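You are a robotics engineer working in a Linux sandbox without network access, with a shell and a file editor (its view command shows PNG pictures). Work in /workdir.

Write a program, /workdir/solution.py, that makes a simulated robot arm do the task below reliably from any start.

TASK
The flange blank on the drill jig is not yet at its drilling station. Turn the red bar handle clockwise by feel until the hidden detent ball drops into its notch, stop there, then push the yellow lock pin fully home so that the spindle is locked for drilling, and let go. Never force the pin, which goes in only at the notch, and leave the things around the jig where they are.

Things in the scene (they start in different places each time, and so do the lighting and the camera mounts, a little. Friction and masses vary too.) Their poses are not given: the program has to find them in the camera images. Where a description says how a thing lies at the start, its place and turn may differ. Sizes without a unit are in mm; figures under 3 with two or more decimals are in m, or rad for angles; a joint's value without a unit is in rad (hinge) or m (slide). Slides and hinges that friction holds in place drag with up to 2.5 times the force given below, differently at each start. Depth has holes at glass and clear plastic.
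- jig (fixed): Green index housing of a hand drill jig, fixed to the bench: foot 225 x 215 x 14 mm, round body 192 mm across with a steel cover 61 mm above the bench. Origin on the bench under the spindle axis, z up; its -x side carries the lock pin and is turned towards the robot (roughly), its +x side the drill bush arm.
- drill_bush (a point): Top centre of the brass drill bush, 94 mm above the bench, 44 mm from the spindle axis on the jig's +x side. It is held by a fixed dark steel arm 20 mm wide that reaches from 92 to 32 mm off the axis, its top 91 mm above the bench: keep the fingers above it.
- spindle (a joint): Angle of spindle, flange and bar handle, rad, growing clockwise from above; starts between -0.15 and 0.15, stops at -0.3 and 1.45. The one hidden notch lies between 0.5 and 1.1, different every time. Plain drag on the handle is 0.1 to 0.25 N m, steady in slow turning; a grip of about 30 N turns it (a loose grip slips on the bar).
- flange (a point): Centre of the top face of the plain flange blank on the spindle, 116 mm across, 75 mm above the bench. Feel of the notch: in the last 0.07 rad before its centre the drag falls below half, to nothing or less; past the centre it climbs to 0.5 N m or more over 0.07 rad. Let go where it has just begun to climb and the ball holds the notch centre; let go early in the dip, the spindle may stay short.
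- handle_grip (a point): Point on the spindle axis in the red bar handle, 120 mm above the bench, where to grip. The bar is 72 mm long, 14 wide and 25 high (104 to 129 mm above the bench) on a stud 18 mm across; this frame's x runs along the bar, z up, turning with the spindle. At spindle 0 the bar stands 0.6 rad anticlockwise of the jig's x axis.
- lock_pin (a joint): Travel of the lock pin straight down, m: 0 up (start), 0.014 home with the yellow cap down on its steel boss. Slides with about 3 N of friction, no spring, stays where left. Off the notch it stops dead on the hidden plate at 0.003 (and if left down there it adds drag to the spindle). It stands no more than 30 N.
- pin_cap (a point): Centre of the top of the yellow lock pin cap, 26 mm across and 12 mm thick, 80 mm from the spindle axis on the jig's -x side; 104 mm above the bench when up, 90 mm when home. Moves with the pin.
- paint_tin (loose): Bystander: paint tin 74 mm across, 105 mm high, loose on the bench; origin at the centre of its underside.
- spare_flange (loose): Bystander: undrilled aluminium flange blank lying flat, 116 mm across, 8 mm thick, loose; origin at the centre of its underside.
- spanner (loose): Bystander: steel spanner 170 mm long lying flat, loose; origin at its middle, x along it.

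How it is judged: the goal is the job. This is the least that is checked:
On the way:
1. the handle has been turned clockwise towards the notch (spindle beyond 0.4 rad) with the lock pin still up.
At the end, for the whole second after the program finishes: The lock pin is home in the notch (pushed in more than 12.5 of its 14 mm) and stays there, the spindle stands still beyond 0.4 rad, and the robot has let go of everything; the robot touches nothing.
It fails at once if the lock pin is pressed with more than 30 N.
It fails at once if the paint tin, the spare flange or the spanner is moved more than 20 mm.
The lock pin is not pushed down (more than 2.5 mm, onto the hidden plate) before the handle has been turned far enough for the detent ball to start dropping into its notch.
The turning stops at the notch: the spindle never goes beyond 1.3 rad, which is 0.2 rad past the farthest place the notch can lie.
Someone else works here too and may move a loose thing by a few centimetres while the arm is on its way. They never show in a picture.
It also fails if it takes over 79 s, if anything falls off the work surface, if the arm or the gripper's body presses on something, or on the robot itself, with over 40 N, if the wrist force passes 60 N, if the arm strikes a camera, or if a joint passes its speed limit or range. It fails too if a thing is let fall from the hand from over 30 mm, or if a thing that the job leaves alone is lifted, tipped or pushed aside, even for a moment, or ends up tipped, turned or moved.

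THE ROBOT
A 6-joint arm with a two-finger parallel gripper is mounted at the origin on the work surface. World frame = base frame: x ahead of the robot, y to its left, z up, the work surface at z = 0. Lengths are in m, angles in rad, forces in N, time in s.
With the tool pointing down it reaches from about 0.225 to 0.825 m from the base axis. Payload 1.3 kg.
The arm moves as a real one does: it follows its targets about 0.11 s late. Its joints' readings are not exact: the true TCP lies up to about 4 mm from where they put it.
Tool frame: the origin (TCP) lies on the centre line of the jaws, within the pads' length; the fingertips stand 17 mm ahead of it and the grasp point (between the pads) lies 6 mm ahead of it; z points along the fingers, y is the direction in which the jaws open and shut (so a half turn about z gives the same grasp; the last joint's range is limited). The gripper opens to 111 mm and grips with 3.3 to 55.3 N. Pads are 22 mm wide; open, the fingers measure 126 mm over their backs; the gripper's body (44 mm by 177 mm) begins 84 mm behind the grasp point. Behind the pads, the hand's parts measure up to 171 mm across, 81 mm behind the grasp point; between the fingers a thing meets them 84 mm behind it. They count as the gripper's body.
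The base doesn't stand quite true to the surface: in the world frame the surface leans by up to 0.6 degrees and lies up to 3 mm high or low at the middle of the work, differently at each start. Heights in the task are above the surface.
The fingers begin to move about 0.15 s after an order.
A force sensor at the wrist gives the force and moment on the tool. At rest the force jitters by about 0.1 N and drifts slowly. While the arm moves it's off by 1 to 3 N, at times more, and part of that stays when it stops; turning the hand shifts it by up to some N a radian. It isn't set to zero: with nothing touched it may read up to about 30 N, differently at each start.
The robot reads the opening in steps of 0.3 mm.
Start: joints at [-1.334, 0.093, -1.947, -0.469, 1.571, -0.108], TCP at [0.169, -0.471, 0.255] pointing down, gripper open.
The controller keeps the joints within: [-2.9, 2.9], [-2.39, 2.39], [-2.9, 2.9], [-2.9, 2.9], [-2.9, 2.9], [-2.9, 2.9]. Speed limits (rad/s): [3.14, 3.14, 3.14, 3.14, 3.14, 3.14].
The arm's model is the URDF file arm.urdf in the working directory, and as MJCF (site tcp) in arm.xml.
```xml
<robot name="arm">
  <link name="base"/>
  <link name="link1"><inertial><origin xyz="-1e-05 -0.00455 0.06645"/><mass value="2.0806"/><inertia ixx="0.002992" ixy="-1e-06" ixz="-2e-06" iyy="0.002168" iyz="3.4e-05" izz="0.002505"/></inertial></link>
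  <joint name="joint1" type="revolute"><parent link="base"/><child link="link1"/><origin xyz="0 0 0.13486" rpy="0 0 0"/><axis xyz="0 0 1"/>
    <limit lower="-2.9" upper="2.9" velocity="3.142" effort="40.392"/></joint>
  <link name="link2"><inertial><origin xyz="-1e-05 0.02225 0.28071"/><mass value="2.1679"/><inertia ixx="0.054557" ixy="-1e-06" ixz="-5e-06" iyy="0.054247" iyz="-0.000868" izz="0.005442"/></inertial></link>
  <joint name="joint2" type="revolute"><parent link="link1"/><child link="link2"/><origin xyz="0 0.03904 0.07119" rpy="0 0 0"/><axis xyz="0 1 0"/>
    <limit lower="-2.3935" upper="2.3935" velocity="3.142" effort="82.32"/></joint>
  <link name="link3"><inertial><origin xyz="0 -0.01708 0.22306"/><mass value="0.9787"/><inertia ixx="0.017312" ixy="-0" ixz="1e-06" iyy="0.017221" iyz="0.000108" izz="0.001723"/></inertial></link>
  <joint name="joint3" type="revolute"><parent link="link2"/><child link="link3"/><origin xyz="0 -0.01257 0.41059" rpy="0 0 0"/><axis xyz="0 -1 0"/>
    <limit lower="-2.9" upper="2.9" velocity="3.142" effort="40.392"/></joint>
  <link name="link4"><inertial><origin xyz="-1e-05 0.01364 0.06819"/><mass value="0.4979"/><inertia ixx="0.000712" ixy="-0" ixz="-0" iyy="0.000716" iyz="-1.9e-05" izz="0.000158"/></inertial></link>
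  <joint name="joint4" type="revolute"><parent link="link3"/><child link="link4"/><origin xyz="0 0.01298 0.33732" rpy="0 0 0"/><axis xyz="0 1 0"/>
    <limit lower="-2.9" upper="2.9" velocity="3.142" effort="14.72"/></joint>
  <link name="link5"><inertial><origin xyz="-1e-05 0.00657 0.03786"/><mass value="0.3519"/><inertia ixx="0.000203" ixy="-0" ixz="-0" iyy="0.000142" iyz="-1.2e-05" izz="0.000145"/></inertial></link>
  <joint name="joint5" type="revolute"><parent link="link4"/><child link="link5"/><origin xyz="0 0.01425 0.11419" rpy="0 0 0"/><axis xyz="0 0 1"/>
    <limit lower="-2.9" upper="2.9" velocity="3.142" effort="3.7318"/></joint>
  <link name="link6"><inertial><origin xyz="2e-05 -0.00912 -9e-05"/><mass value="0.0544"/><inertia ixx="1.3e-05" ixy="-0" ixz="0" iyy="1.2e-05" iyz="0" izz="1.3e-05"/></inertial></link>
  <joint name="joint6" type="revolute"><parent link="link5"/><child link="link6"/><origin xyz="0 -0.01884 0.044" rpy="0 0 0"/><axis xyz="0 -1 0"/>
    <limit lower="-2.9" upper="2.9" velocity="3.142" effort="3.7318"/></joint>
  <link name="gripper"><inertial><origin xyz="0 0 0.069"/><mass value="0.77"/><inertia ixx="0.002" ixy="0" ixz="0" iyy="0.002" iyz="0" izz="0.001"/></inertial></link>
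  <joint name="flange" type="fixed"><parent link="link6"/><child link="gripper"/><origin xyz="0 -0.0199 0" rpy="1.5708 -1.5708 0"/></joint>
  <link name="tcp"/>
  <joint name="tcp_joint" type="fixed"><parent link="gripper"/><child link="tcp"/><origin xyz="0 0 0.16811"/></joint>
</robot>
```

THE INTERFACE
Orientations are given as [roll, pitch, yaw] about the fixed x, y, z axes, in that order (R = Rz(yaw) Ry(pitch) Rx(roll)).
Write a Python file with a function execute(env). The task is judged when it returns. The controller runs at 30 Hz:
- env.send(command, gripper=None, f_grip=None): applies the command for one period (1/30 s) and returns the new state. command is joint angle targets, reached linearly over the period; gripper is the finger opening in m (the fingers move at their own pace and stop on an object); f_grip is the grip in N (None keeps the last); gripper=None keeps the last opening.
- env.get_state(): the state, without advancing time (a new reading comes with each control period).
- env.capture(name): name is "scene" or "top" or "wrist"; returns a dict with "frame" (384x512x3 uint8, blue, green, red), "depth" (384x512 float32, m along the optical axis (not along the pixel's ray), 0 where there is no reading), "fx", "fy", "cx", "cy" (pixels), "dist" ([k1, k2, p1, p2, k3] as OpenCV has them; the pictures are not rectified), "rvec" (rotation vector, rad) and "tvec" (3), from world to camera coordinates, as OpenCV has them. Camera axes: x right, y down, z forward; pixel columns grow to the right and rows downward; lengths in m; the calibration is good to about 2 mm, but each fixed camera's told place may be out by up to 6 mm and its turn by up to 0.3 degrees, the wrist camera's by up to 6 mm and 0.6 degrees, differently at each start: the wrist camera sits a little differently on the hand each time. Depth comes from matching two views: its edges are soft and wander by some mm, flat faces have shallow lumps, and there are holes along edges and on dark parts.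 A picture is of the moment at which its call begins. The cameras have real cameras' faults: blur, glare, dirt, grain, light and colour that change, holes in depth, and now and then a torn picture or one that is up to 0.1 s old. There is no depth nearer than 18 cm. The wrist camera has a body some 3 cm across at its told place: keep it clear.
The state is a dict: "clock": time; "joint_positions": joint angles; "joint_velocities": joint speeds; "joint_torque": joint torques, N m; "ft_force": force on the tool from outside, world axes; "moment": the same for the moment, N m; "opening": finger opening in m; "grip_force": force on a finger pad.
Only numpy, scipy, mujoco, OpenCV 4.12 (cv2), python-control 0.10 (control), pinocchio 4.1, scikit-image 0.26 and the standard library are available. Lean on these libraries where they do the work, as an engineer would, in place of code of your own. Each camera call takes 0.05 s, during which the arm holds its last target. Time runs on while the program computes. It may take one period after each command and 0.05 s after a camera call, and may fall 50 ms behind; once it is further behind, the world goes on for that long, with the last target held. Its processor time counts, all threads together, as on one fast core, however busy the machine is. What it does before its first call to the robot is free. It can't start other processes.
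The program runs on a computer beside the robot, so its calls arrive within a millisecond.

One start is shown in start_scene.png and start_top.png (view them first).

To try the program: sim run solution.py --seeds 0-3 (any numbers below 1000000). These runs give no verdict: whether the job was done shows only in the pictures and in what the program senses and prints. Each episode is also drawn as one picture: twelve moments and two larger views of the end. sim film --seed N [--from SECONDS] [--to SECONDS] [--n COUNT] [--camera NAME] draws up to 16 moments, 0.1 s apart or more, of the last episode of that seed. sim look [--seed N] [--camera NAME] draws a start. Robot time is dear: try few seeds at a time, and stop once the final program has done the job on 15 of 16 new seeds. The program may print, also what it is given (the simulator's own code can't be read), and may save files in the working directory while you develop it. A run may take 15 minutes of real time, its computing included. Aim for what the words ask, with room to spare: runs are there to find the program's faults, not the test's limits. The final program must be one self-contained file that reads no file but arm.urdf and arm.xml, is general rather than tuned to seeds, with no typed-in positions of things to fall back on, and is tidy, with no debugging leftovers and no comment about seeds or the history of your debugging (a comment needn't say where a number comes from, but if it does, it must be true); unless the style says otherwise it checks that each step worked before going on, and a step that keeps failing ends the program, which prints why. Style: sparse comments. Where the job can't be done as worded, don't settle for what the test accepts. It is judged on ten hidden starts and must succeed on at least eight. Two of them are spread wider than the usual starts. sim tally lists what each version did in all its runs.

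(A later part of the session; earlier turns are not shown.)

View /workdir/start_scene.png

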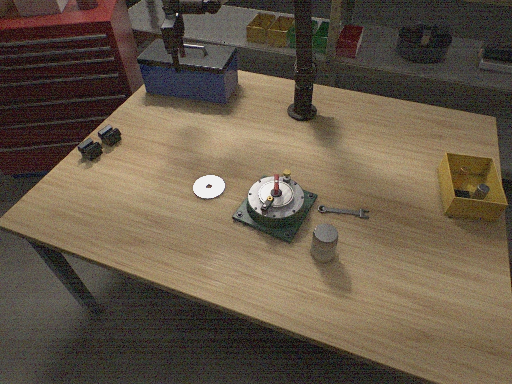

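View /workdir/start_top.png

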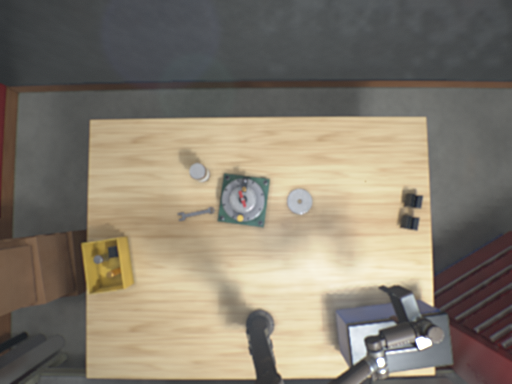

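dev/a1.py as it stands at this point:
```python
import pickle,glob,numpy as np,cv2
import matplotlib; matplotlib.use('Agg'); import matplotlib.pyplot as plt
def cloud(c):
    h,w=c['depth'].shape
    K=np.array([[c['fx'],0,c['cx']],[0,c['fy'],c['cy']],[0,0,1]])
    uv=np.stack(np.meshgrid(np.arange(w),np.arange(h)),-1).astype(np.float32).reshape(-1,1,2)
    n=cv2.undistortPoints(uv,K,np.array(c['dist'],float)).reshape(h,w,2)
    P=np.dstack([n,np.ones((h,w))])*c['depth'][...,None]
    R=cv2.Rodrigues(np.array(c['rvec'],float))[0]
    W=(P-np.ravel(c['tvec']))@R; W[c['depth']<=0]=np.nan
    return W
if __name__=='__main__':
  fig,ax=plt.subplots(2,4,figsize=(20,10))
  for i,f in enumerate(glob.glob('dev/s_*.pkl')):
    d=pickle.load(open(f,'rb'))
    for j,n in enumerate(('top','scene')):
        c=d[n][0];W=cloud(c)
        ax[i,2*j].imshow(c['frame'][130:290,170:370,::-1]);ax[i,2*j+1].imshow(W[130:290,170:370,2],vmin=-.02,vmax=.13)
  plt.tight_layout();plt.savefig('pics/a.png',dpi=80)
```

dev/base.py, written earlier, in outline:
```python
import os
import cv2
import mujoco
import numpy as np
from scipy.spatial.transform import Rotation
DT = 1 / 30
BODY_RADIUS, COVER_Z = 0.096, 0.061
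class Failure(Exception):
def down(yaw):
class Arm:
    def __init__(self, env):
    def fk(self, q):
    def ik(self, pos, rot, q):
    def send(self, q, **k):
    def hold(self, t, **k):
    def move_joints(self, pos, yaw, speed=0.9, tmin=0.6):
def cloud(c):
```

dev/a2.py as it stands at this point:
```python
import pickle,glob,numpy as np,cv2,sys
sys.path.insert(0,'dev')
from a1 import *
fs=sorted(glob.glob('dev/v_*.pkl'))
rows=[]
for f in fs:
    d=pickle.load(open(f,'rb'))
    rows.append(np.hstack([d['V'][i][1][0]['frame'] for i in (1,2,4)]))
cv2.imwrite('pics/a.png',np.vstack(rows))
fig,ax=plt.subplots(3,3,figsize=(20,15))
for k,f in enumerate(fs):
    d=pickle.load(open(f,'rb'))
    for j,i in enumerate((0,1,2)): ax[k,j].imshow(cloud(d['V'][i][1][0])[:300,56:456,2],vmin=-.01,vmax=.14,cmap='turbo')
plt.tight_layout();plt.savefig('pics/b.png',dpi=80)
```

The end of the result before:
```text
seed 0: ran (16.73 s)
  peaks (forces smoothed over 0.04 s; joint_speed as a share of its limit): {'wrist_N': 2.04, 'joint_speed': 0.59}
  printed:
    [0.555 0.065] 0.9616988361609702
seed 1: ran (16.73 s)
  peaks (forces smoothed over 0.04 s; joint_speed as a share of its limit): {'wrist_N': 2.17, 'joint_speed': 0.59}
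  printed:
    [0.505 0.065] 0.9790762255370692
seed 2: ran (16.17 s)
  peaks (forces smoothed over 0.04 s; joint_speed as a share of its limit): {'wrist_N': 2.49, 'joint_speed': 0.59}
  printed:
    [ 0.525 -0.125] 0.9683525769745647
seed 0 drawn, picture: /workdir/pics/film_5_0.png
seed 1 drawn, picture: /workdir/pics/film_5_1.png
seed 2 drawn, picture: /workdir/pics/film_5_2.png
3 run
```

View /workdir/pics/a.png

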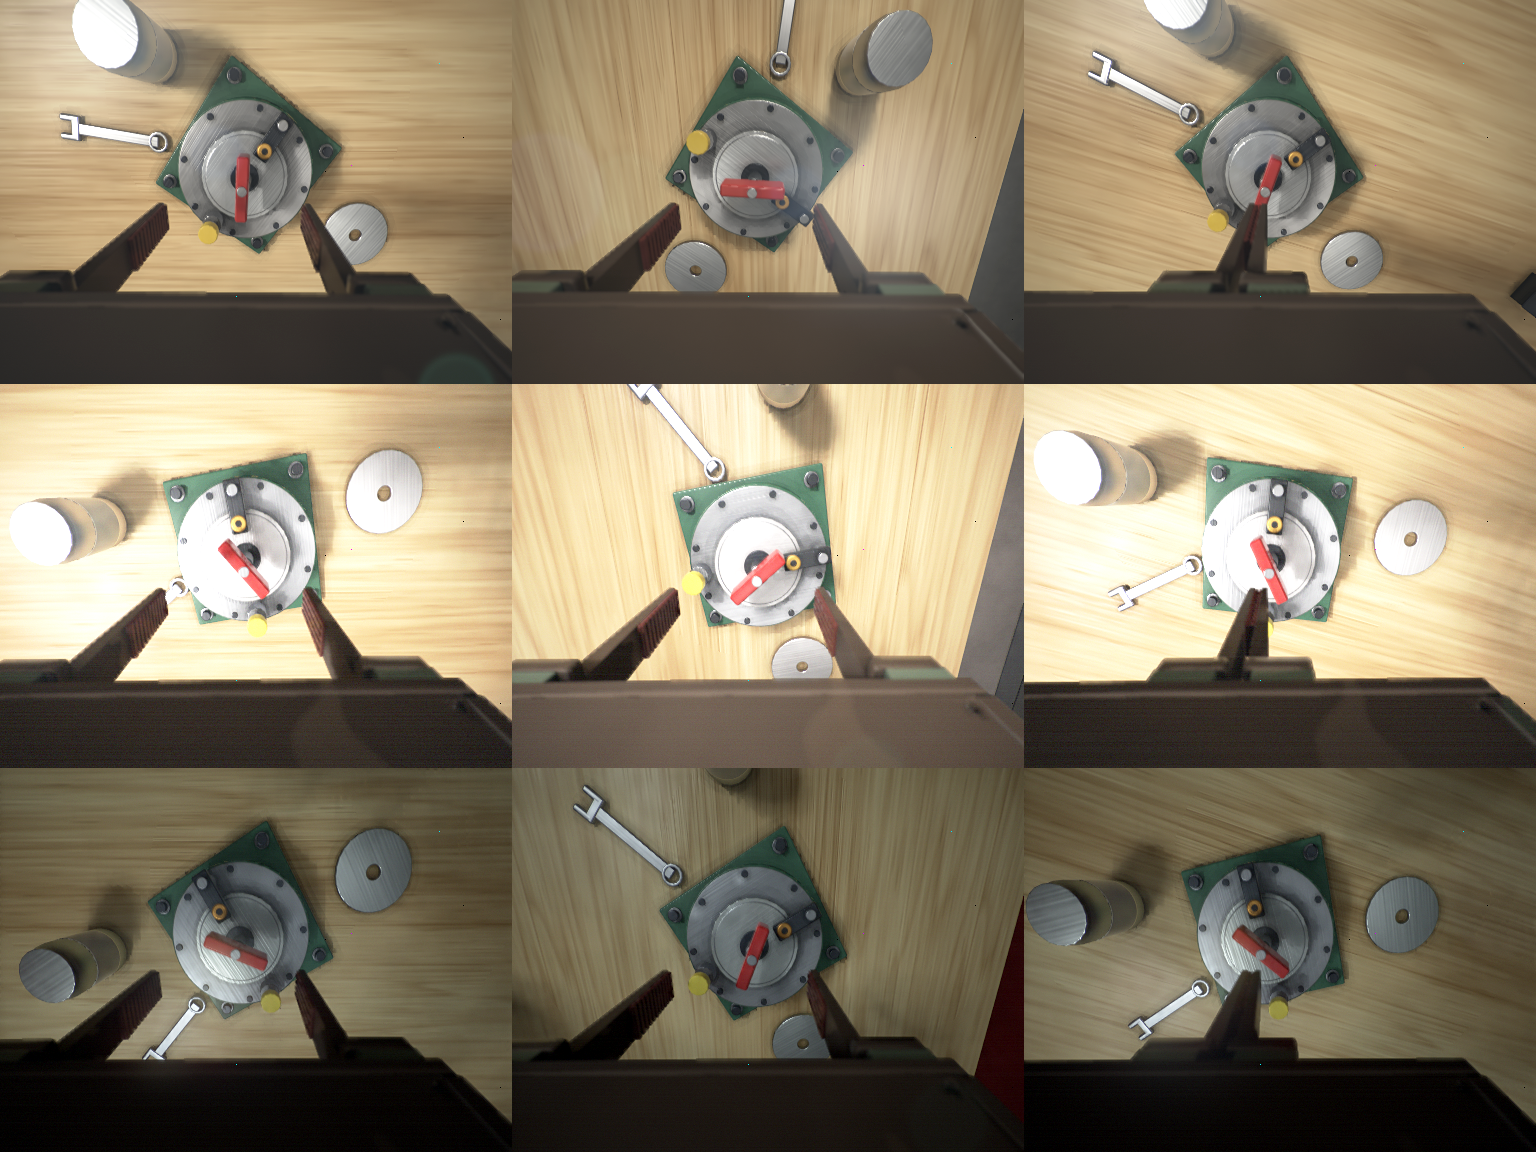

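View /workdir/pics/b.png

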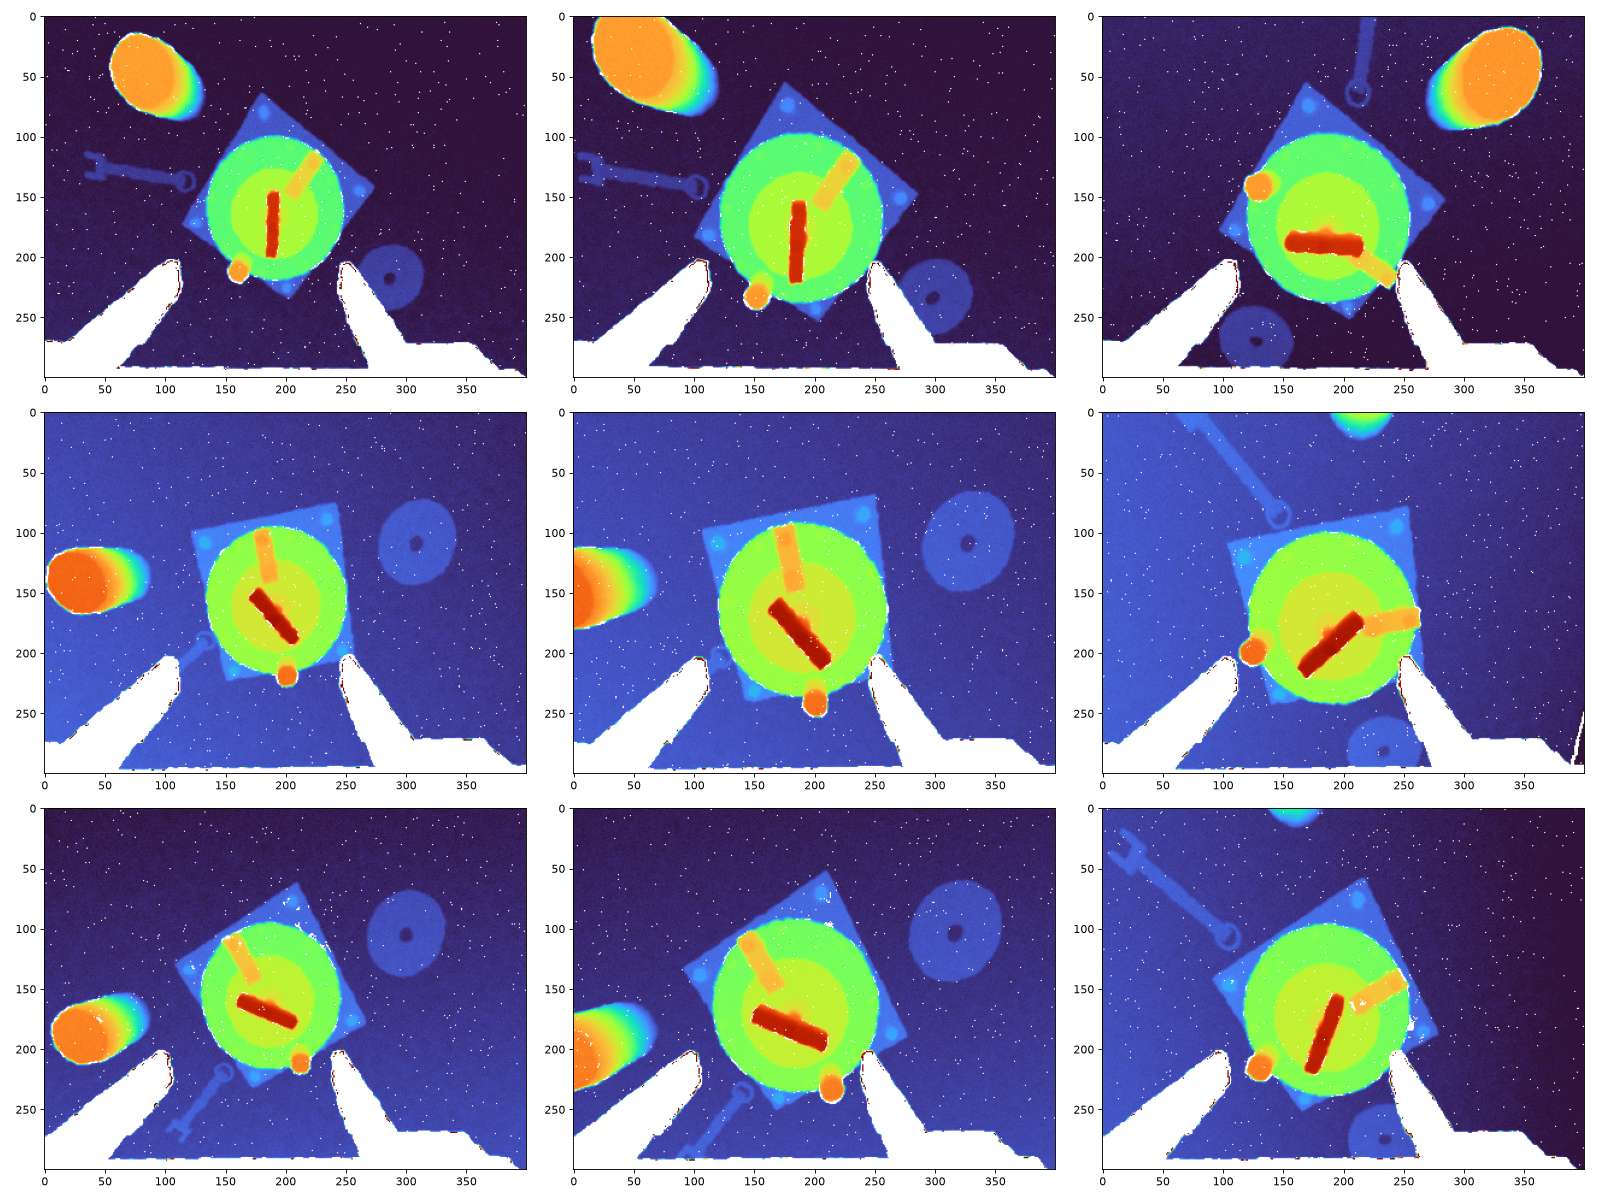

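```bash
cd /workdir; cat > dev/a3.py <<'E'
import pickle,glob,numpy as np,cv2,sys
sys.path.insert(0,'dev')
from a1 import *
import base
np.set_printoptions(precision=1,suppress=True,linewidth=200)
class E: 
    def get_state(s): return {'joint_positions':np.zeros(6)}
arm=base.Arm(E())
fs=sorted(glob.glob('dev/v_*.pkl'))
fig,ax=plt.subplots(4,3,figsize=(20,14))
for k,f in enumerate(fs):
    d=pickle.load(open(f,'rb'));print(f)
    for s,cs in d['V'][:4]:
      for c in cs:
        W=cloud(c);hsv=cv2.cvtColor(c['frame'],cv2.COLOR_BGR2HSV)
        p,R=arm.fk(s['joint_positions'])
        r=np.hypot(W[...,0]-p[0],W[...,1]-p[1])
        zc=np.nanmedian(W[(r>.07)&(r<.085)][:,2])
        h=W[...,2]-zc+.061
        m=(r<.06)&(h>.119)&(h<.14)
        B=W[m];(cx,cy),(w,l),a=cv2.minAreaRect(B[:,:2].astype(np.float32)*1000)
        ev,V=np.linalg.eigh(np.cov(B[:,:2].T))
        m2=(r>.06)&(r<.11)&(h>.099)&(h<.11)&(hsv[...,0]>18)&(hsv[...,0]<38)
        m3=(r<.075)&(h>.068)&(h<.08)
        print(p*1000,'zc %.1f'%(zc*1000),'bar',B.mean(0)*1000,np.array([cx,cy,w,l]),'%.3f'%np.arctan(V[1,1]/V[0,1]),'pin',W[m2].mean(0)*1000,m2.sum(), np.median(hsv[m],0),np.median(hsv[m2],0))
    L=d['log'];t=[l[2]['clock'] for l in L]
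    ax[0,k].plot(t,[l[2]['joint_positions']-l[1] for l in L]);ax[0,k].set_ylim(-.02,.02)
    ax[1,k].plot(t,[1000*(arm.fk(l[2]['joint_positions'])[0]-arm.fk(l[1])[0]) for l in L]);ax[1,k].set_ylim(-5,5)
    ax[2,k].plot(t,[l[2]['ft_force']-L[0][2]['ft_force'] for l in L])
    ax[3,k].plot(t,[l[2]['moment']-L[0][2]['moment'] for l in L])
plt.tight_layout();plt.savefig('pics/b.png',dpi=80)
E
python3 dev/a3.py
```

View /workdir/pics/b.png

```text
dev/v_18770372.pkl
[ 525.  -124.7  260. ] zc 53.3 bar [ 521.9 -128.   120.2] [ 518.9 -127.7   13.7   72.8] -0.053 pin [456.1 -80.8  96. ] 179 [ 30. 143. 166.] [ 23. 152. 209.]
[ 525.  -124.7  260. ] zc 53.3 bar [ 523.  -128.2  120.4] [ 519.9 -127.4   14.4   72.1] -0.058 pin [455.9 -80.6  96. ] 172 [ 42.5 143.  164. ] [ 23. 152. 209.]
[ 525.2 -124.8  200.2] zc 53.7 bar [ 523.  -127.6  121. ] [ 518.4 -127.2   14.2   75.9] -0.070 pin [456.9 -80.9  96.3] 274 [  1. 152. 154.] [ 23. 153. 216.]
[ 525.2 -124.8  200.2] zc 53.7 bar [ 523.1 -127.7  121.1] [ 518.7 -127.3   14.1   76. ] -0.060 pin [456.7 -80.9  96.3] 286 [  1. 152. 152.] [ 23. 153. 217.]
[ 525.1 -124.8  200.1] zc 53.9 bar [ 526.3 -129.4  120.5] [ 525.8 -132.2   17.5   73. ] -0.071 pin [462.1 -82.7  96.4] 376 [  2. 135. 164.] [ 23. 150. 194.]
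[ 525.1 -124.8  200.1] zc 53.9 bar [ 526.5 -129.5  120.5] [ 525.5 -132.    17.8   73.6] -0.067 pin [462.1 -82.8  96.5] 365 [  2. 136. 164.] [ 23. 150. 194.]
[ 525.  -125.2  199.6] zc 53.8 bar [ 523.1 -123.2  120.5] [ 523.7 -120.5   17.3   72. ] -0.062 pin [460.6 -76.   96.9] 261 [177.  87. 167.] [ 22. 116. 204.]
[ 525.  -125.2  199.6] zc 53.8 bar [ 523.3 -123.2  120.5] [ 524.5 -120.6   17.5   73.6] -0.059 pin [461.2 -76.3  97. ] 253 [177.  87. 167.] [ 22. 116. 204.]
dev/v_18770943.pkl
[554.9  65.5 260. ] zc 62.2 bar [558.3  60.1 128.8] [554.9  59.6  72.   16.2] 0.725 pin [479.4  46.  104.5] 193 [  1. 142. 255.] [ 30. 101. 255.]
[554.9  65.5 260. ] zc 62.1 bar [558.3  59.7 128.9] [555.4  59.4  70.4  15.7] 0.720 pin [479.5  46.  104.6] 180 [  1. 143. 255.] [ 30. 102. 255.]
[555.1  65.  200.2] zc 62.3 bar [558.6  59.  128.8] [556.1  59.1  72.2  16.4] 0.723 pin [479.9  45.7 104.9] 298 [  1. 144. 240.] [ 30. 100. 255.]
[555.1  65.  200.2] zc 62.3 bar [558.7  59.  128.9] [556.   59.   72.6  16.3] 0.723 pin [479.8  45.6 104.7] 290 [  1. 144. 239.] [ 30.  99. 255.]
[555.1  64.8 200.1] zc 62.6 bar [562.5  59.2 128.9] [561.7  56.   73.7  16.7] 0.731 pin [484.3  43.9 105.6] 330 [  1. 134. 255.] [ 30. 110. 255.]
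[555.1  64.8 200.1] zc 62.6 bar [562.4  59.1 129. ] [560.7  55.6  74.4  16. ] 0.726 pin [483.4  43.8 105.5] 324 [  1. 133. 255.] [ 30. 110. 255.]
[555.   64.8 199.7] zc 62.2 bar [558.4  61.7 129.3] [559.9  64.7  74.2  15.5] 0.728 pin [481.8  49.2 104.4] 344 [176. 106. 255.] [ 30.   76.5 255. ]
[555.   64.8 199.7] zc 62.3 bar [558.6  61.9 129.3] [560.4  65.   75.6  15.5] 0.734 pin [481.9  49.4 104.4] 364 [175. 107. 255.] [ 30.  77. 255.]
dev/v_18770976.pkl
[505.   65.5 260. ] zc 58.4 bar [508.5  68.2 125. ] [506.6  68.   70.4  15.8] 1.184 pin [439.5  28.4 101.5] 175 [  2. 150. 127.] [ 28. 132. 151.]
[505.   65.5 260. ] zc 58.4 bar [508.5  68.3 124.9] [506.6  68.5  70.1  16.1] 1.185 pin [439.2  28.4 101.5] 169 [  2. 148. 128.] [ 28. 132. 151.]
[505.1  64.9 200.1] zc 58.6 bar [509.1  67.8 125.2] [506.5  68.4  72.5  17. ] 1.182 pin [439.8  28.3 101.9] 294 [  4. 117. 134.] [ 28. 130. 152.]
[505.1  64.9 200.1] zc 58.6 bar [509.   67.9 125.2] [506.8  68.3  73.7  16.6] 1.187 pin [439.7  28.2 101.8] 283 [  4. 117. 134.] [ 28. 130. 154.]
[505.   64.9 200.1] zc 58.8 bar [506.7  63.5 125.7] [505.7  60.7  73.9  14.8] 1.182 pin [437.3  22.6 102.1] 313 [  2. 170. 121.] [ 28. 149. 143.]
[505.   64.9 200.1] zc 58.8 bar [506.7  63.5 125.7] [505.8  60.   74.5  14.4] 1.174 pin [438.5  22.6 102. ] 310 [  3. 171. 121.] [ 28. 148. 143.]
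[505.   64.9 200.1] zc 58.8 bar [513.6  64.  125.9] [515.2  68.1  74.6  14. ] 1.180 pin [445.7  26.  101.7] 378 [  1. 172. 121.] [ 28. 132. 150.]
[505.   64.9 200.1] zc 58.8 bar [513.7  64.3 125.8] [514.9  68.3  74.9  14.7] 1.180 pin [445.6  25.9 101.7] 372 [  1. 171. 121.] [ 28. 132. 150.]
```

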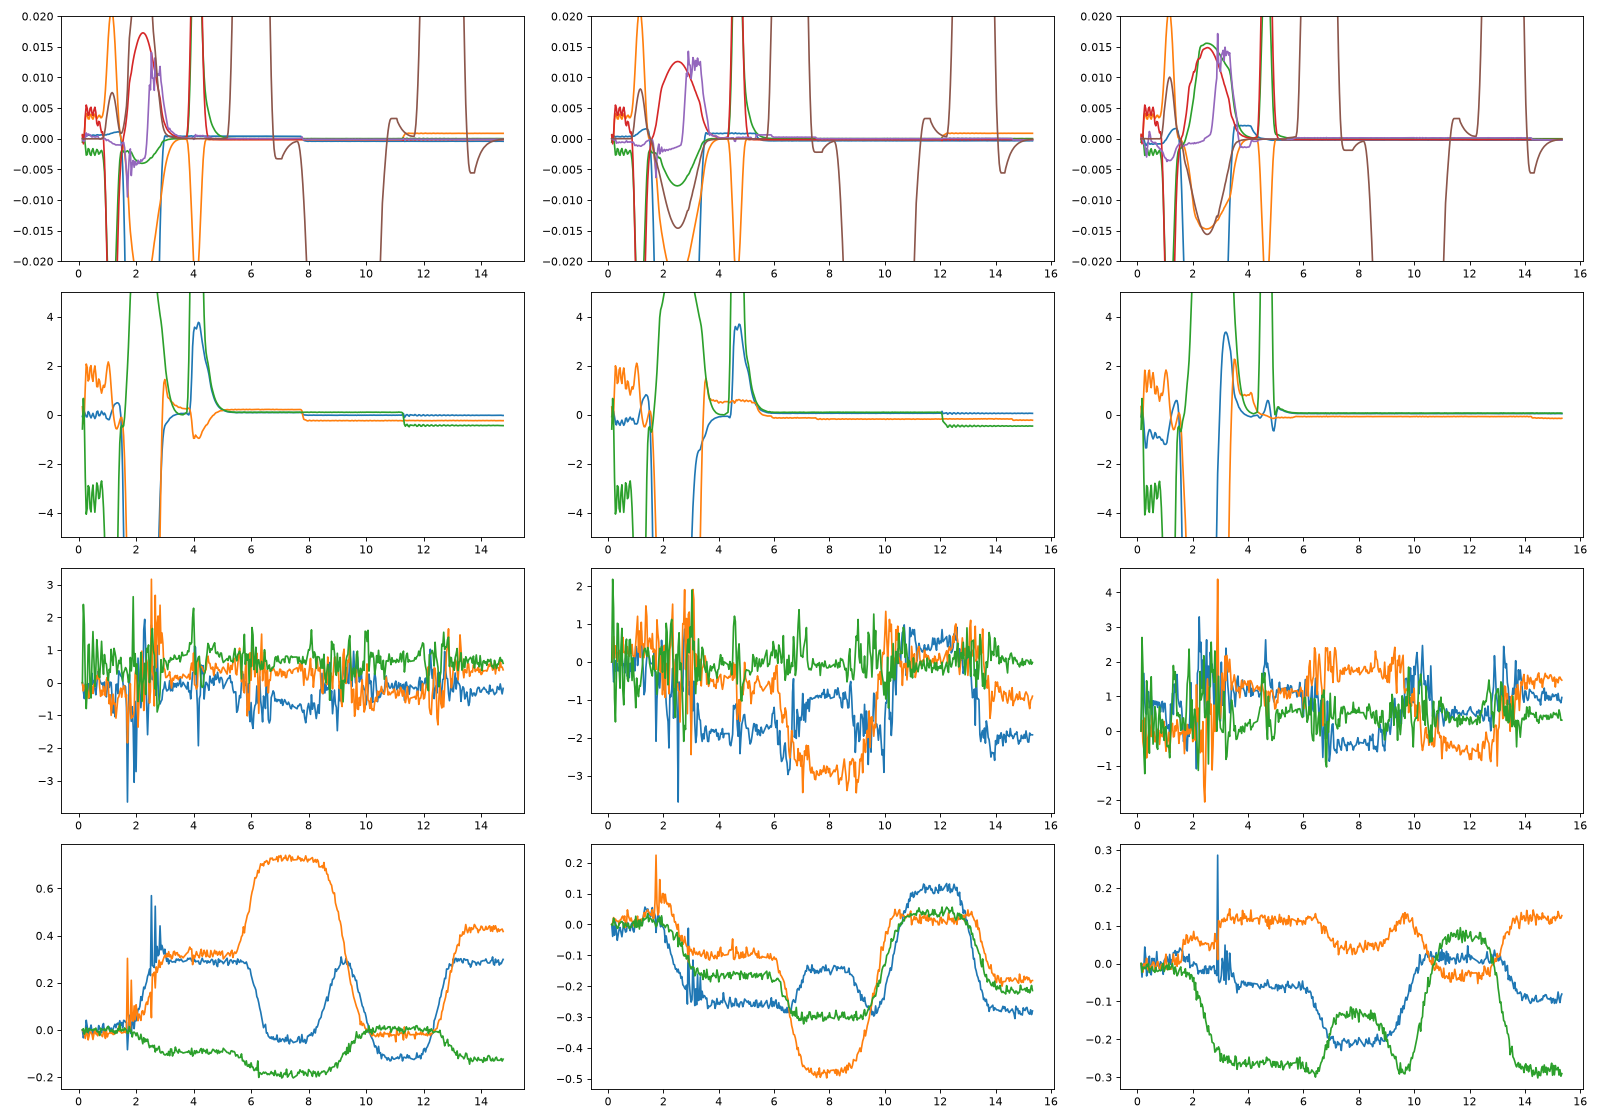

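```bash
cd /workdir; cat > solution.py <<'E'
"""Turn the drill jig's handle to its detent by feel, then push the lock pin home."""
from collections import namedtuple

import cv2
import mujoco
import numpy as np
from scipy.spatial.transform import Rotation

cv2.setNumThreads(1)

DT = 1 / 30
UP = np.array([0.0, 0.0, 1.0])
TIP = 0.017

# Heights above the bench and sizes of the jig.
COVER_Z, BAR_TOP_Z, PIN_UP_Z, PIN_HOME_Z = 0.061, 0.129, 0.104, 0.090
BAR_LENGTH, BAR_WIDTH, BAR_ZERO_YAW = 0.072, 0.014, 0.6
PIN_RADIUS = 0.080

TRAVEL_Z, VIEW_Z = 0.30, 0.205
GRIP_DEPTH, GRIP_FORCE, GRIP_CLEAR = 0.020, 40.0, 0.040
SEARCH_END = 1.2
PIN_FORCE = 14.0

View = namedtuple("View", "axis bar_yaw pin pin_height bar_top")


class Failure(Exception):
    pass


def wrap(angle, period=2 * np.pi):
    return (angle + period / 2) % period - period / 2


def heading(yaw):
    return np.array([np.cos(yaw), np.sin(yaw)])


def pointing_down(yaw):
    return Rotation.from_euler("xyz", [np.pi, 0, yaw]).as_matrix()


def ease(duration):
    s = np.linspace(0, 1, max(int(duration / DT), 2) + 1)[1:]
    return s**3 * (10 - 15 * s + 6 * s**2)


class Arm:
    """Position control with the tool pointing down; pos and yaw are the commanded pose."""

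    def __init__(self, env):
        self.env = env
        self.model = mujoco.MjModel.from_xml_path("arm.xml")
        self.data = mujoco.MjData(self.model)
        self.state = env.get_state()
        self.target = np.array(self.state["joint_positions"])
        self.pos, self.yaw = self.measured()

    def fk(self, q):
        self.data.qpos[:] = q
        mujoco.mj_kinematics(self.model, self.data)
        return self.data.site_xpos[0].copy(), self.data.site_xmat[0].reshape(3, 3).copy()

    def ik(self, pos, yaw):
        q, rot, jac = self.target.copy(), pointing_down(yaw), np.zeros((6, 6))
        q[5] -= yaw - self.yaw
        for _ in range(100):
            p, r = self.fk(q)
            err = np.r_[pos - p, Rotation.from_matrix(rot @ r.T).as_rotvec()]
            if np.abs(err).max() < 1e-6:
                if (np.abs(q) < self.model.jnt_range[:, 1] - 0.02).all():
                    return q
                break
            mujoco.mj_comPos(self.model, self.data)
            mujoco.mj_jacSite(self.model, self.data, jac[:3], jac[3:], 0)
            step = np.linalg.solve(jac.T @ jac + 1e-6 * np.eye(6), jac.T @ err)
            q += step / max(1.0, np.abs(step).max() / 0.2)
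        raise Failure(f"the pose {np.round(pos, 3)}, yaw {yaw:.2f} is out of reach")

    def measured(self):
        pos, rot = self.fk(self.state["joint_positions"])
        return pos, np.arctan2(rot[1, 0], rot[0, 0])

    def wrench(self):
        """Force (x, y, z) and the moment about the vertical."""
        return np.r_[self.state["ft_force"], self.state["moment"][2]]

    def send(self, q, **gripper):
        self.target = q
        self.state = self.env.send(q, **gripper)

    def step(self, pos, yaw, **gripper):
        q = self.ik(pos, yaw)
        self.pos, self.yaw = np.array(pos), yaw
        self.send(q, **gripper)

    def hold(self, duration, **gripper):
        """Stand still and return the mean wrench."""
        readings = []
        for _ in range(round(duration / DT)):
            self.send(self.target, **gripper)
            readings.append(self.wrench())
        return np.mean(readings, axis=0)

    def swing(self, pos, yaw, joint_speed=1.3):
        start, goal = self.target, self.ik(np.array(pos), yaw)
        limit = joint_speed * np.array([1, 1, 1, 1, 1, 1.6])
        for s in ease(max(0.7, 1.875 * np.abs((goal - start) / limit).max())):
            self.send(start + s * (goal - start))
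        self.pos, self.yaw = np.array(pos), yaw

    def line(self, pos, yaw=None, speed=0.15):
        start, start_yaw = self.pos, self.yaw
        shift = np.array(pos) - start
        turn = 0.0 if yaw is None else yaw - start_yaw
        for s in ease(max(0.5, 1.875 * np.linalg.norm(shift) / speed, 1.2 * abs(turn))):
            self.step(start + s * shift, start_yaw + s * turn)

    def rise(self, z):
        self.line([*self.pos[:2], z])

    def set_opening(self, opening, force=20.0):
        for _ in range(round(2.5 / DT)):
            self.send(self.target, gripper=opening, f_grip=force)
            if abs(self.state["opening"] - opening) < 0.002:
                return
        raise Failure(f"the fingers did not reach an opening of {opening:.3f} m")


def point_cloud(shot, stride=1):
    """World points and BGR colours of the pixels that have depth."""
    v, u = np.nonzero(shot["depth"][::stride, ::stride] > 0)
    v, u = v * stride, u * stride
    if len(v) == 0:
        return np.empty((0, 3)), np.empty((0, 3))
    rays = np.c_[(u - shot["cx"]) / shot["fx"], (v - shot["cy"]) / shot["fy"]]
    if np.any(shot["dist"]):
        rays = cv2.undistortPoints(rays[:, None], np.eye(3), np.array(shot["dist"], float))[:, 0]
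    local = np.c_[rays, np.ones(len(rays))] * shot["depth"][v, u][:, None]
    rot = cv2.Rodrigues(np.array(shot["rvec"], float))[0]
    return (local - np.ravel(shot["tvec"])) @ rot, shot["frame"][v, u].astype(float)


def camera_position(shot):
    return -cv2.Rodrigues(np.array(shot["rvec"], float))[0].T @ np.ravel(shot["tvec"])


def find_jig(env):
    """Rough spindle position: a raised disc of the jig's size with bare bench around it."""
    cell, corner, shape = 0.01, np.array([0.0, -0.8]), (100, 160)
    edges = [corner[i] + cell * np.arange(shape[i] + 1) for i in range(2)]
    radius = np.hypot(*np.mgrid[-13:14, -13:14]) * cell
    disc, ring = 1.0 * (radius < 0.09), 1.0 * ((radius > 0.105) & (radius < 0.13))
    for _ in range(4):
        shots = [env.capture(name) for name in ("top", "scene")]
        x, y, z = np.vstack([point_cloud(shot, 2)[0] for shot in shots]).T
        count, raised, low = (
            np.histogram2d(x[keep], y[keep], edges)[0]
            for keep in (z > -0.04, (z > 0.04) & (z < 0.14), np.abs(z) < 0.04)
        )

        def share(part, kernel):
            seen = cv2.filter2D(1.0 * (count > 0), -1, kernel)
            return cv2.filter2D(part / count.clip(1), -1, kernel) / seen.clip(0.4 * kernel.sum())

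        score = share(raised, disc) * share(low, ring)
        if score.max() > 0.65:
            return corner + (np.array(np.unravel_index(score.argmax(), shape)) + 0.5) * cell
    raise Failure("the fixed cameras do not show the jig")


def cluster(points, radius):
    """Drop the stray points that lie far from the rest."""
    if len(points) < 40:
        return points
    return points[np.linalg.norm(points[:, :2] - np.median(points[:, :2], axis=0), axis=1) < radius]


def measure_jig(shot, guess):
    """Bar and pin cap in one wrist picture, or None if they do not look as they should."""
    points, colours = point_cloud(shot)
    near = np.linalg.norm(points[:, :2] - guess, axis=1) < 0.13
    points, colours = points[near], colours[near]
    offset = points[:, :2] - guess
    radius = np.linalg.norm(offset, axis=1)
    ring = (radius > 0.062) & (radius < 0.088) & (np.abs(points[:, 2] - COVER_Z) < 0.025)
    if ring.sum() < 500:
        return None
    basis = np.c_[offset, np.ones(len(offset))]
    plane = np.array([0, 0, np.median(points[ring, 2])])
    for tolerance in (0.005, 0.003, 0.002):
        cover = ring & (np.abs(points[:, 2] - basis @ plane) < tolerance)
        plane = np.linalg.lstsq(basis[cover], points[cover, 2], rcond=None)[0]
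    height = points[:, 2] - basis @ plane + COVER_Z

    bar = cluster(points[(radius < 0.07) & (np.abs(height - BAR_TOP_Z) < 0.010)], 0.048)
    if len(bar) < 200:
        return None
    variance, axes = np.linalg.eigh(np.cov(bar[:, :2].T))
    width, length = np.sqrt(12 * variance)
    if abs(length - BAR_LENGTH) > 0.012 or abs(width - BAR_WIDTH) > 0.007:
        return None
    axis = np.percentile(bar[:, :2] @ axes, [3, 97], axis=0).mean(axis=0) @ axes.T

    blue, green, red = colours.T
    yellow = np.minimum(red, green) - blue > 0.12 * np.maximum(red, green)
    on_circle = np.abs(np.linalg.norm(points[:, :2] - axis, axis=1) - PIN_RADIUS) < 0.016
    at_height = (height > PIN_HOME_Z - 0.005) & (height < PIN_UP_Z + 0.006)
    robot_side = (points[:, :2] - axis) @ axis < 0
    cap = cluster(np.c_[points[:, :2], height][yellow & on_circle & at_height & robot_side], 0.017)
    if len(cap) < 60:
        return None
    pin = cap[:, :2].mean(axis=0)
    if abs(np.linalg.norm(pin - axis) - PIN_RADIUS) > 0.007:
        return None
    middle = np.linalg.norm(cap[:, :2] - pin, axis=1) < 0.009
    return View(axis, np.arctan2(axes[1, 1], axes[0, 1]), pin,
                np.median(cap[middle, 2]), np.median(bar[:, 2]))


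def combine(views, average):
    """Average several views; the bar's yaw is known only to within a half turn."""
    first = views[0].bar_yaw
    views = [v._replace(bar_yaw=first + wrap(v.bar_yaw - first, np.pi)) for v in views]
    return View(*(average(field, axis=0) for field in zip(*views)))


class Job:
    def __init__(self, env):
        self.env = env
        self.arm = Arm(env)
        pos, rot = self.arm.fk(self.arm.state["joint_positions"])
        self.camera_in_tool = rot.T @ (camera_position(env.capture("wrist")) - pos)

    def look(self, centre, yaw):
        """Measure the jig with the wrist camera straight above it."""
        for back in (0.0, 0.03, -0.03):
            offset = (pointing_down(yaw) @ self.camera_in_tool)[:2] + back * heading(yaw + np.pi / 2)
            self.arm.swing([*(centre - offset), VIEW_Z], yaw)
            self.arm.hold(0.5)
            views = []
            for _ in range(6):
                view = measure_jig(self.env.capture("wrist"), centre)
                self.arm.hold(DT)
                if view is not None:
                    views.append(view)
                if len(views) == 3:
                    return combine(views, np.median)
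        raise Failure("the wrist camera does not show the handle and the lock pin")

    def survey(self):
        arm = self.arm
        centre = find_jig(self.env)
        outward = np.arctan2(centre[1], centre[0])
        arm.swing([*arm.pos[:2], TRAVEL_Z], arm.yaw)
        arm.swing([*centre, TRAVEL_Z - 0.03], outward + 0.8)
        # Two views half a turn apart cancel the error of the camera's mount.
        first = self.look(centre, outward + np.pi / 2)
        view = combine([first, self.look(centre, outward - np.pi / 2)], np.mean)
        self.axis, self.bar_top = view.axis, view.bar_top
        self.jig_yaw = np.arctan2(*(view.axis - view.pin)[::-1])
        self.zero_yaw = self.jig_yaw + BAR_ZERO_YAW
        self.spindle = wrap(self.zero_yaw - view.bar_yaw, np.pi)
        print(f"spindle axis at {np.round(self.axis, 4)}, jig turned {self.jig_yaw:.2f} rad, "
              f"spindle at {self.spindle:.2f} rad")
        if abs(self.spindle) > 0.3 or view.pin_height < PIN_UP_Z - 0.005:
            raise Failure("the jig is not in its starting state")

    def calibrate_sensor(self):
        """The sensor's zero moves with the hand's turn: rehearse the turn in free air."""
        arm = self.arm
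        arm.hold(DT, gripper=0.0, f_grip=20.0)
        arm.swing([*self.axis, self.bar_top + TIP + 0.025], self.zero_yaw - SEARCH_END - 0.05)
        arm.hold(0.3)
        angles, readings = [], []
        start, span = arm.yaw, SEARCH_END + 0.05 - self.spindle
        for s in ease(3.0):
            arm.step(arm.pos, start + s * span)
            angles.append(self.hand_angle())
            readings.append(arm.wrench())
        self.bias_fit = np.linalg.lstsq(self.harmonics(np.array(angles)).T, readings, rcond=None)[0]

    @staticmethod
    def harmonics(angle):
        return np.array([np.ones_like(angle), np.cos(angle), np.sin(angle)])

    def hand_angle(self):
        """The hand's turn, counted as the spindle's angle is."""
        return wrap(self.zero_yaw - self.arm.measured()[1])

    def tare(self):
        self.arm.hold(0.35)
        self.bias_fit[0] += self.arm.hold(0.35) - self.harmonics(self.hand_angle()) @ self.bias_fit

    def load(self):
        return self.arm.wrench() - self.harmonics(self.hand_angle()) @ self.bias_fit

    def touch_bar(self):
        """Find the height of the bar's top with the shut fingertips."""
        arm = self.arm
        arm.set_opening(0.0)
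        arm.rise(self.bar_top + TIP + 0.011)
        self.tare()
        hits = 0
        while hits < 2:
            if arm.pos[2] < self.bar_top + TIP - 0.014:
                raise Failure("the fingertips did not meet the handle")
            hits = hits + 1 if self.load()[2] > 3.0 else 0
            arm.step(arm.pos - UP * 0.008 * DT * (hits == 0), arm.yaw)
        self.bar_top = arm.measured()[0][2] - TIP
        arm.rise(self.bar_top + TIP + 0.010)

    def comply(self, turn=0.0, **gripper):
        """One period of turning clockwise while giving way to forces on the hand."""
        force = self.load()[:3]
        if np.linalg.norm(force) > 35.0:
            raise Failure("the handle binds in the hand")
        excess = force - force.clip(-0.7, 0.7)
        velocity = (0.0006 * excess).clip(-0.008, 0.008)
        self.arm.step(self.arm.pos + velocity * DT, self.arm.yaw - turn * DT, **gripper)

    def grip_bar(self):
        arm = self.arm
        arm.set_opening(GRIP_CLEAR)
        arm.line([*self.axis, self.bar_top + TIP - GRIP_DEPTH], speed=0.08)
        self.tare()
        for force, duration in ((10.0, 1.0), (GRIP_FORCE, 0.7)):
            for _ in range(round(duration / DT)):
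                self.comply(gripper=0.0, f_grip=force)
        if abs(arm.state["opening"] - BAR_WIDTH) > 0.003:
            raise Failure(f"the fingers closed to {arm.state['opening']:.4f} m, not on the bar")

    def turn_to_notch(self):
        angles, torques = [], []
        while self.hand_angle() < SEARCH_END:
            self.comply(0.1)
            angles.append(self.hand_angle())
            torques.append(self.load()[3])
            if self.hand_angle() > 0.4 and np.mean(torques[-3:]) > 0.42:
                break
        self.arm.hold(1.0)
        for _ in range(90):
            self.comply(-0.03)
            if self.load()[3] < 0.0:
                break

    def release_bar(self):
        self.arm.hold(0.2)
        self.arm.set_opening(GRIP_CLEAR)
        self.arm.rise(self.bar_top + TIP + 0.020)

    def push_pin(self):
        arm = self.arm
        pin = self.axis - PIN_RADIUS * heading(self.jig_yaw)
        pin_up = self.bar_top - (BAR_TOP_Z - PIN_UP_Z) + TIP
        arm.hold(DT, gripper=0.0, f_grip=20.0)
        arm.line([*pin, arm.pos[2]], self.jig_yaw)
        arm.set_opening(0.0)
        arm.rise(pin_up + 0.005)
        self.tare()
        while self.load()[2] < PIN_FORCE and arm.pos[2] > pin_up - 0.022:
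            arm.step(arm.pos - UP * 0.005 * DT, arm.yaw)
        arm.hold(0.3)
        print("travel", pin_up - arm.measured()[0][2])
        arm.rise(VIEW_Z)

    def run(self):
        self.survey()
        self.calibrate_sensor()
        self.touch_bar()
        self.grip_bar()
        self.turn_to_notch()
        self.release_bar()
        self.push_pin()
        self.arm.hold(DT, gripper=0.1)
        print(self.look(self.axis, self.jig_yaw))


def execute(env):
    try:
        Job(env).run()
    except Failure as failure:
        print(f"stopped: {failure}")
E
cat > dev/wrap.py <<'E'

import pickle,time,sys
_exec=execute
class _Env:
    def __init__(s,e): s.e=e;s.log=[];s.shots=[]
    def get_state(s): return s.e.get_state()
    def capture(s,n):
        c=s.e.capture(n);s.shots.append((n,len(s.log),c));return c
    def send(s,q,**k):
        st=s.e.send(q,**k);f=sys._getframe(1);tag='';job=None
        while f:
            if isinstance(f.f_locals.get('self'),Job) and f.f_code.co_name!='run': tag=f.f_code.co_name;job=f.f_locals['self']
            f=f.f_back
        ld=None
        if job is not None and hasattr(job,'bias_fit'):
            job.arm.state=st; ld=(job.hand_angle(),job.load(),job.arm.measured()[0],job.arm.pos.copy(),job.zero_yaw-job.arm.yaw)
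        s.log.append((tag,np.array(q),st,ld));return st
def execute(env):
    e=_Env(env)
    try: _exec(e)
    finally:
        n=f'/workdir/dev/r_{int(time.time()*1000)%10**9}.pkl';print(n)
        pickle.dump(dict(log=e.log,shots=e.shots),open(n,'wb'))
E
cat > dev/t0.py <<'E'
import sys,pickle,glob,time;sys.path.insert(0,'.')
from solution import *
for f in sorted(glob.glob('dev/v_*.pkl')):
    d=pickle.load(open(f,'rb'))
    class E:
        def capture(s,n): return d['fixed'][n=='scene']
    t=time.time();c=find_jig(E());print(c,time.time()-t)
    for s,cs in d['V'][:4]:
        t=time.time();print(measure_jig(cs[0],c),time.time()-t)
E
python3 dev/t0.py
```

```text
[ 0.525 -0.125] 0.04428863525390625
View(axis=array([ 0.52088651, -0.12767392]), bar_yaw=np.float64(3.090050760660447), pin=array([ 0.45644148, -0.08121929]), pin_height=np.float64(0.1037948575500556), bar_top=np.float64(0.12123035372416233)) 0.036408185958862305
View(axis=array([ 0.52169853, -0.12712567]), bar_yaw=np.float64(3.0719584404092357), pin=array([ 0.45756106, -0.08135092]), pin_height=np.float64(0.10386772511085798), bar_top=np.float64(0.12174065151144302)) 0.03284955024719238
View(axis=array([ 0.52609313, -0.13125255]), bar_yaw=np.float64(3.070893832772388), pin=array([ 0.46225376, -0.0826948 ]), pin_height=np.float64(0.10370856005274721), bar_top=np.float64(0.1215742119099106)) 0.028894424438476562
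View(axis=array([ 0.52358415, -0.12184379]), bar_yaw=np.float64(3.0799339695241645), pin=array([ 0.46067695, -0.07645495]), pin_height=np.float64(0.10378934827196573), bar_top=np.float64(0.12149682773570145)) 0.029111862182617188
[0.565 0.065] 0.031748294830322266
View(axis=array([0.5568453 , 0.06027414]), bar_yaw=np.float64(-2.4179069076775432), pin=array([0.47987376, 0.0459394 ]), pin_height=np.float64(0.10343682587040684), bar_top=np.float64(0.12955983847752797)) 0.03406262397766113
View(axis=array([0.55763152, 0.05965741]), bar_yaw=np.float64(-2.4179737730047526), pin=array([0.48041185, 0.04580906]), pin_height=np.float64(0.10359177352570544), bar_top=np.float64(0.1297028788898828)) 0.03309154510498047
View(axis=array([0.56238848, 0.05785405]), bar_yaw=np.float64(-2.4107508056821443), pin=array([0.48415044, 0.04431941]), pin_height=np.float64(0.10363837815332398), bar_top=np.float64(0.12970517012821975)) 0.03473043441772461
View(axis=array([0.55864728, 0.06269864]), bar_yaw=np.float64(-2.4133715759047263), pin=array([0.48170699, 0.04927001]), pin_height=np.float64(0.10363796077700403), bar_top=np.float64(0.12998293357111418)) 0.03351712226867676
[0.505 0.065] 0.0312802791595459
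View(axis=array([0.50726376, 0.06842707]), bar_yaw=np.float64(1.1830136869199075), pin=array([0.43944789, 0.02859778]), pin_height=np.float64(0.10349160838770902), bar_top=np.float64(0.12581193436509078)) 0.028949975967407227
View(axis=array([0.5077964, 0.0683444]), bar_yaw=np.float64(1.1815900292233819), pin=array([0.44032004, 0.02848724]), pin_height=np.float64(0.10383244375147324), bar_top=np.float64(0.12605993791627593)) 0.03212451934814453
View(axis=array([0.50664879, 0.06264209]), bar_yaw=np.float64(1.181731191714157), pin=array([0.4377544, 0.0230642]), pin_height=np.float64(0.10380661722967563), bar_top=np.float64(0.12625909510517785)) 0.03332209587097168
View(axis=array([0.51400955, 0.06517383]), bar_yaw=np.float64(1.178598229406998), pin=array([0.44614641, 0.02602693]), pin_height=np.float64(0.10371511782205593), bar_top=np.float64(0.12642722653446747)) 0.030243635177612305
```

```bash
cd /workdir; cat > dev/plot.py <<'E'
import pickle,glob,numpy as np,sys,os
import matplotlib; matplotlib.use('Agg'); import matplotlib.pyplot as plt
n=int(sys.argv[1]);fs=sorted(glob.glob('dev/r_*.pkl'),key=os.path.getmtime)[-n:]
fig,ax=plt.subplots(n,4,figsize=(24,max(6,4*n)),squeeze=False)
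for k,f in enumerate(fs):
    L=[l for l in pickle.load(open(f,'rb'))['log'] if l[3] is not None]
    tag=np.array([l[0] for l in L]);t=np.array([l[2]['clock'] for l in L]);a=np.array([l[3][0] for l in L]);W=np.array([l[3][1] for l in L]);P=np.array([l[3][2] for l in L]);C=np.array([l[3][3] for l in L])
    m=np.isin(tag,['touch_bar','grip_bar','turn_to_notch','release_bar','push_pin'])
    ax[k,0].plot(t[m],W[m,:3]);ax[k,0].plot(t[m],W[m,3]*20,'k');ax[k,0].set_title(f);ax[k,0].grid()
    m=np.isin(tag,['turn_to_notch']);ax[k,1].plot(a[m],W[m,3],'.-');ax[k,1].grid()
    m=np.isin(tag,['grip_bar','turn_to_notch']);
    if m.any(): ax[k,2].plot(t[m],1000*(C[m]-C[tag=='turn_to_notch'][:1]));ax[k,2].plot(t[m],[l[2]['opening']*1000-14 for l,mm in zip(L,m) if mm],'k');ax[k,2].set_ylim(-4,4);ax[k,2].grid()
    m=(tag=='push_pin')
    if m.any(): m&=P[:,2]<P[m,2].min()+.025;ax[k,3].plot(1000*P[m,2],W[m,2],'.-');ax[k,3].grid()
plt.tight_layout();plt.savefig('pics/b.png',dpi=75)
E
cat solution.py dev/wrap.py > dev/d.py; sim run dev/d.py --seeds 0-1; python3 dev/plot.py 2
```

View /workdir/pics/b.png

```text
seed 0: ran (42.03 s)
  peaks (forces smoothed over 0.04 s; joint_speed as a share of its limit): {'wrist_N': 18.6, 'joint_speed': 0.68}
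  printed:
    spindle axis at [0.5605 0.0602], jig turned 0.17 rad, spindle at 0.05 rad
    travel 0.014444663919028516
    View(axis=array([0.55736861, 0.05901613]), bar_yaw=np.float64(3.0297493458168145), pin=array([0.4792194 , 0.04602477]), pin_height=np.float64(0.08971760385166627), bar_top=np.float64(0.12934911779151878))
    /workdir/dev/r_219004316.pkl
seed 1: ran (42.07 s)
  peaks (forces smoothed over 0.04 s; joint_speed as a share of its limit): {'wrist_N': 19.51, 'joint_speed': 0.69}
  printed:
    spindle axis at [0.5104 0.064 ], jig turned 0.52 rad, spindle at -0.06 rad
    travel 0.01383305816743946
    View(axis=array([0.50542509, 0.06706918]), bar_yaw=np.float64(-2.7732063488276864), pin=array([0.43638966, 0.02733717]), pin_height=np.float64(0.0895459976049741), bar_top=np.float64(0.1256890496914582))
    /workdir/dev/r_219005561.pkl
seed 0 drawn, picture: /workdir/pics/film_7_0.png
seed 1 drawn, picture: /workdir/pics/film_7_1.png
2 run
```

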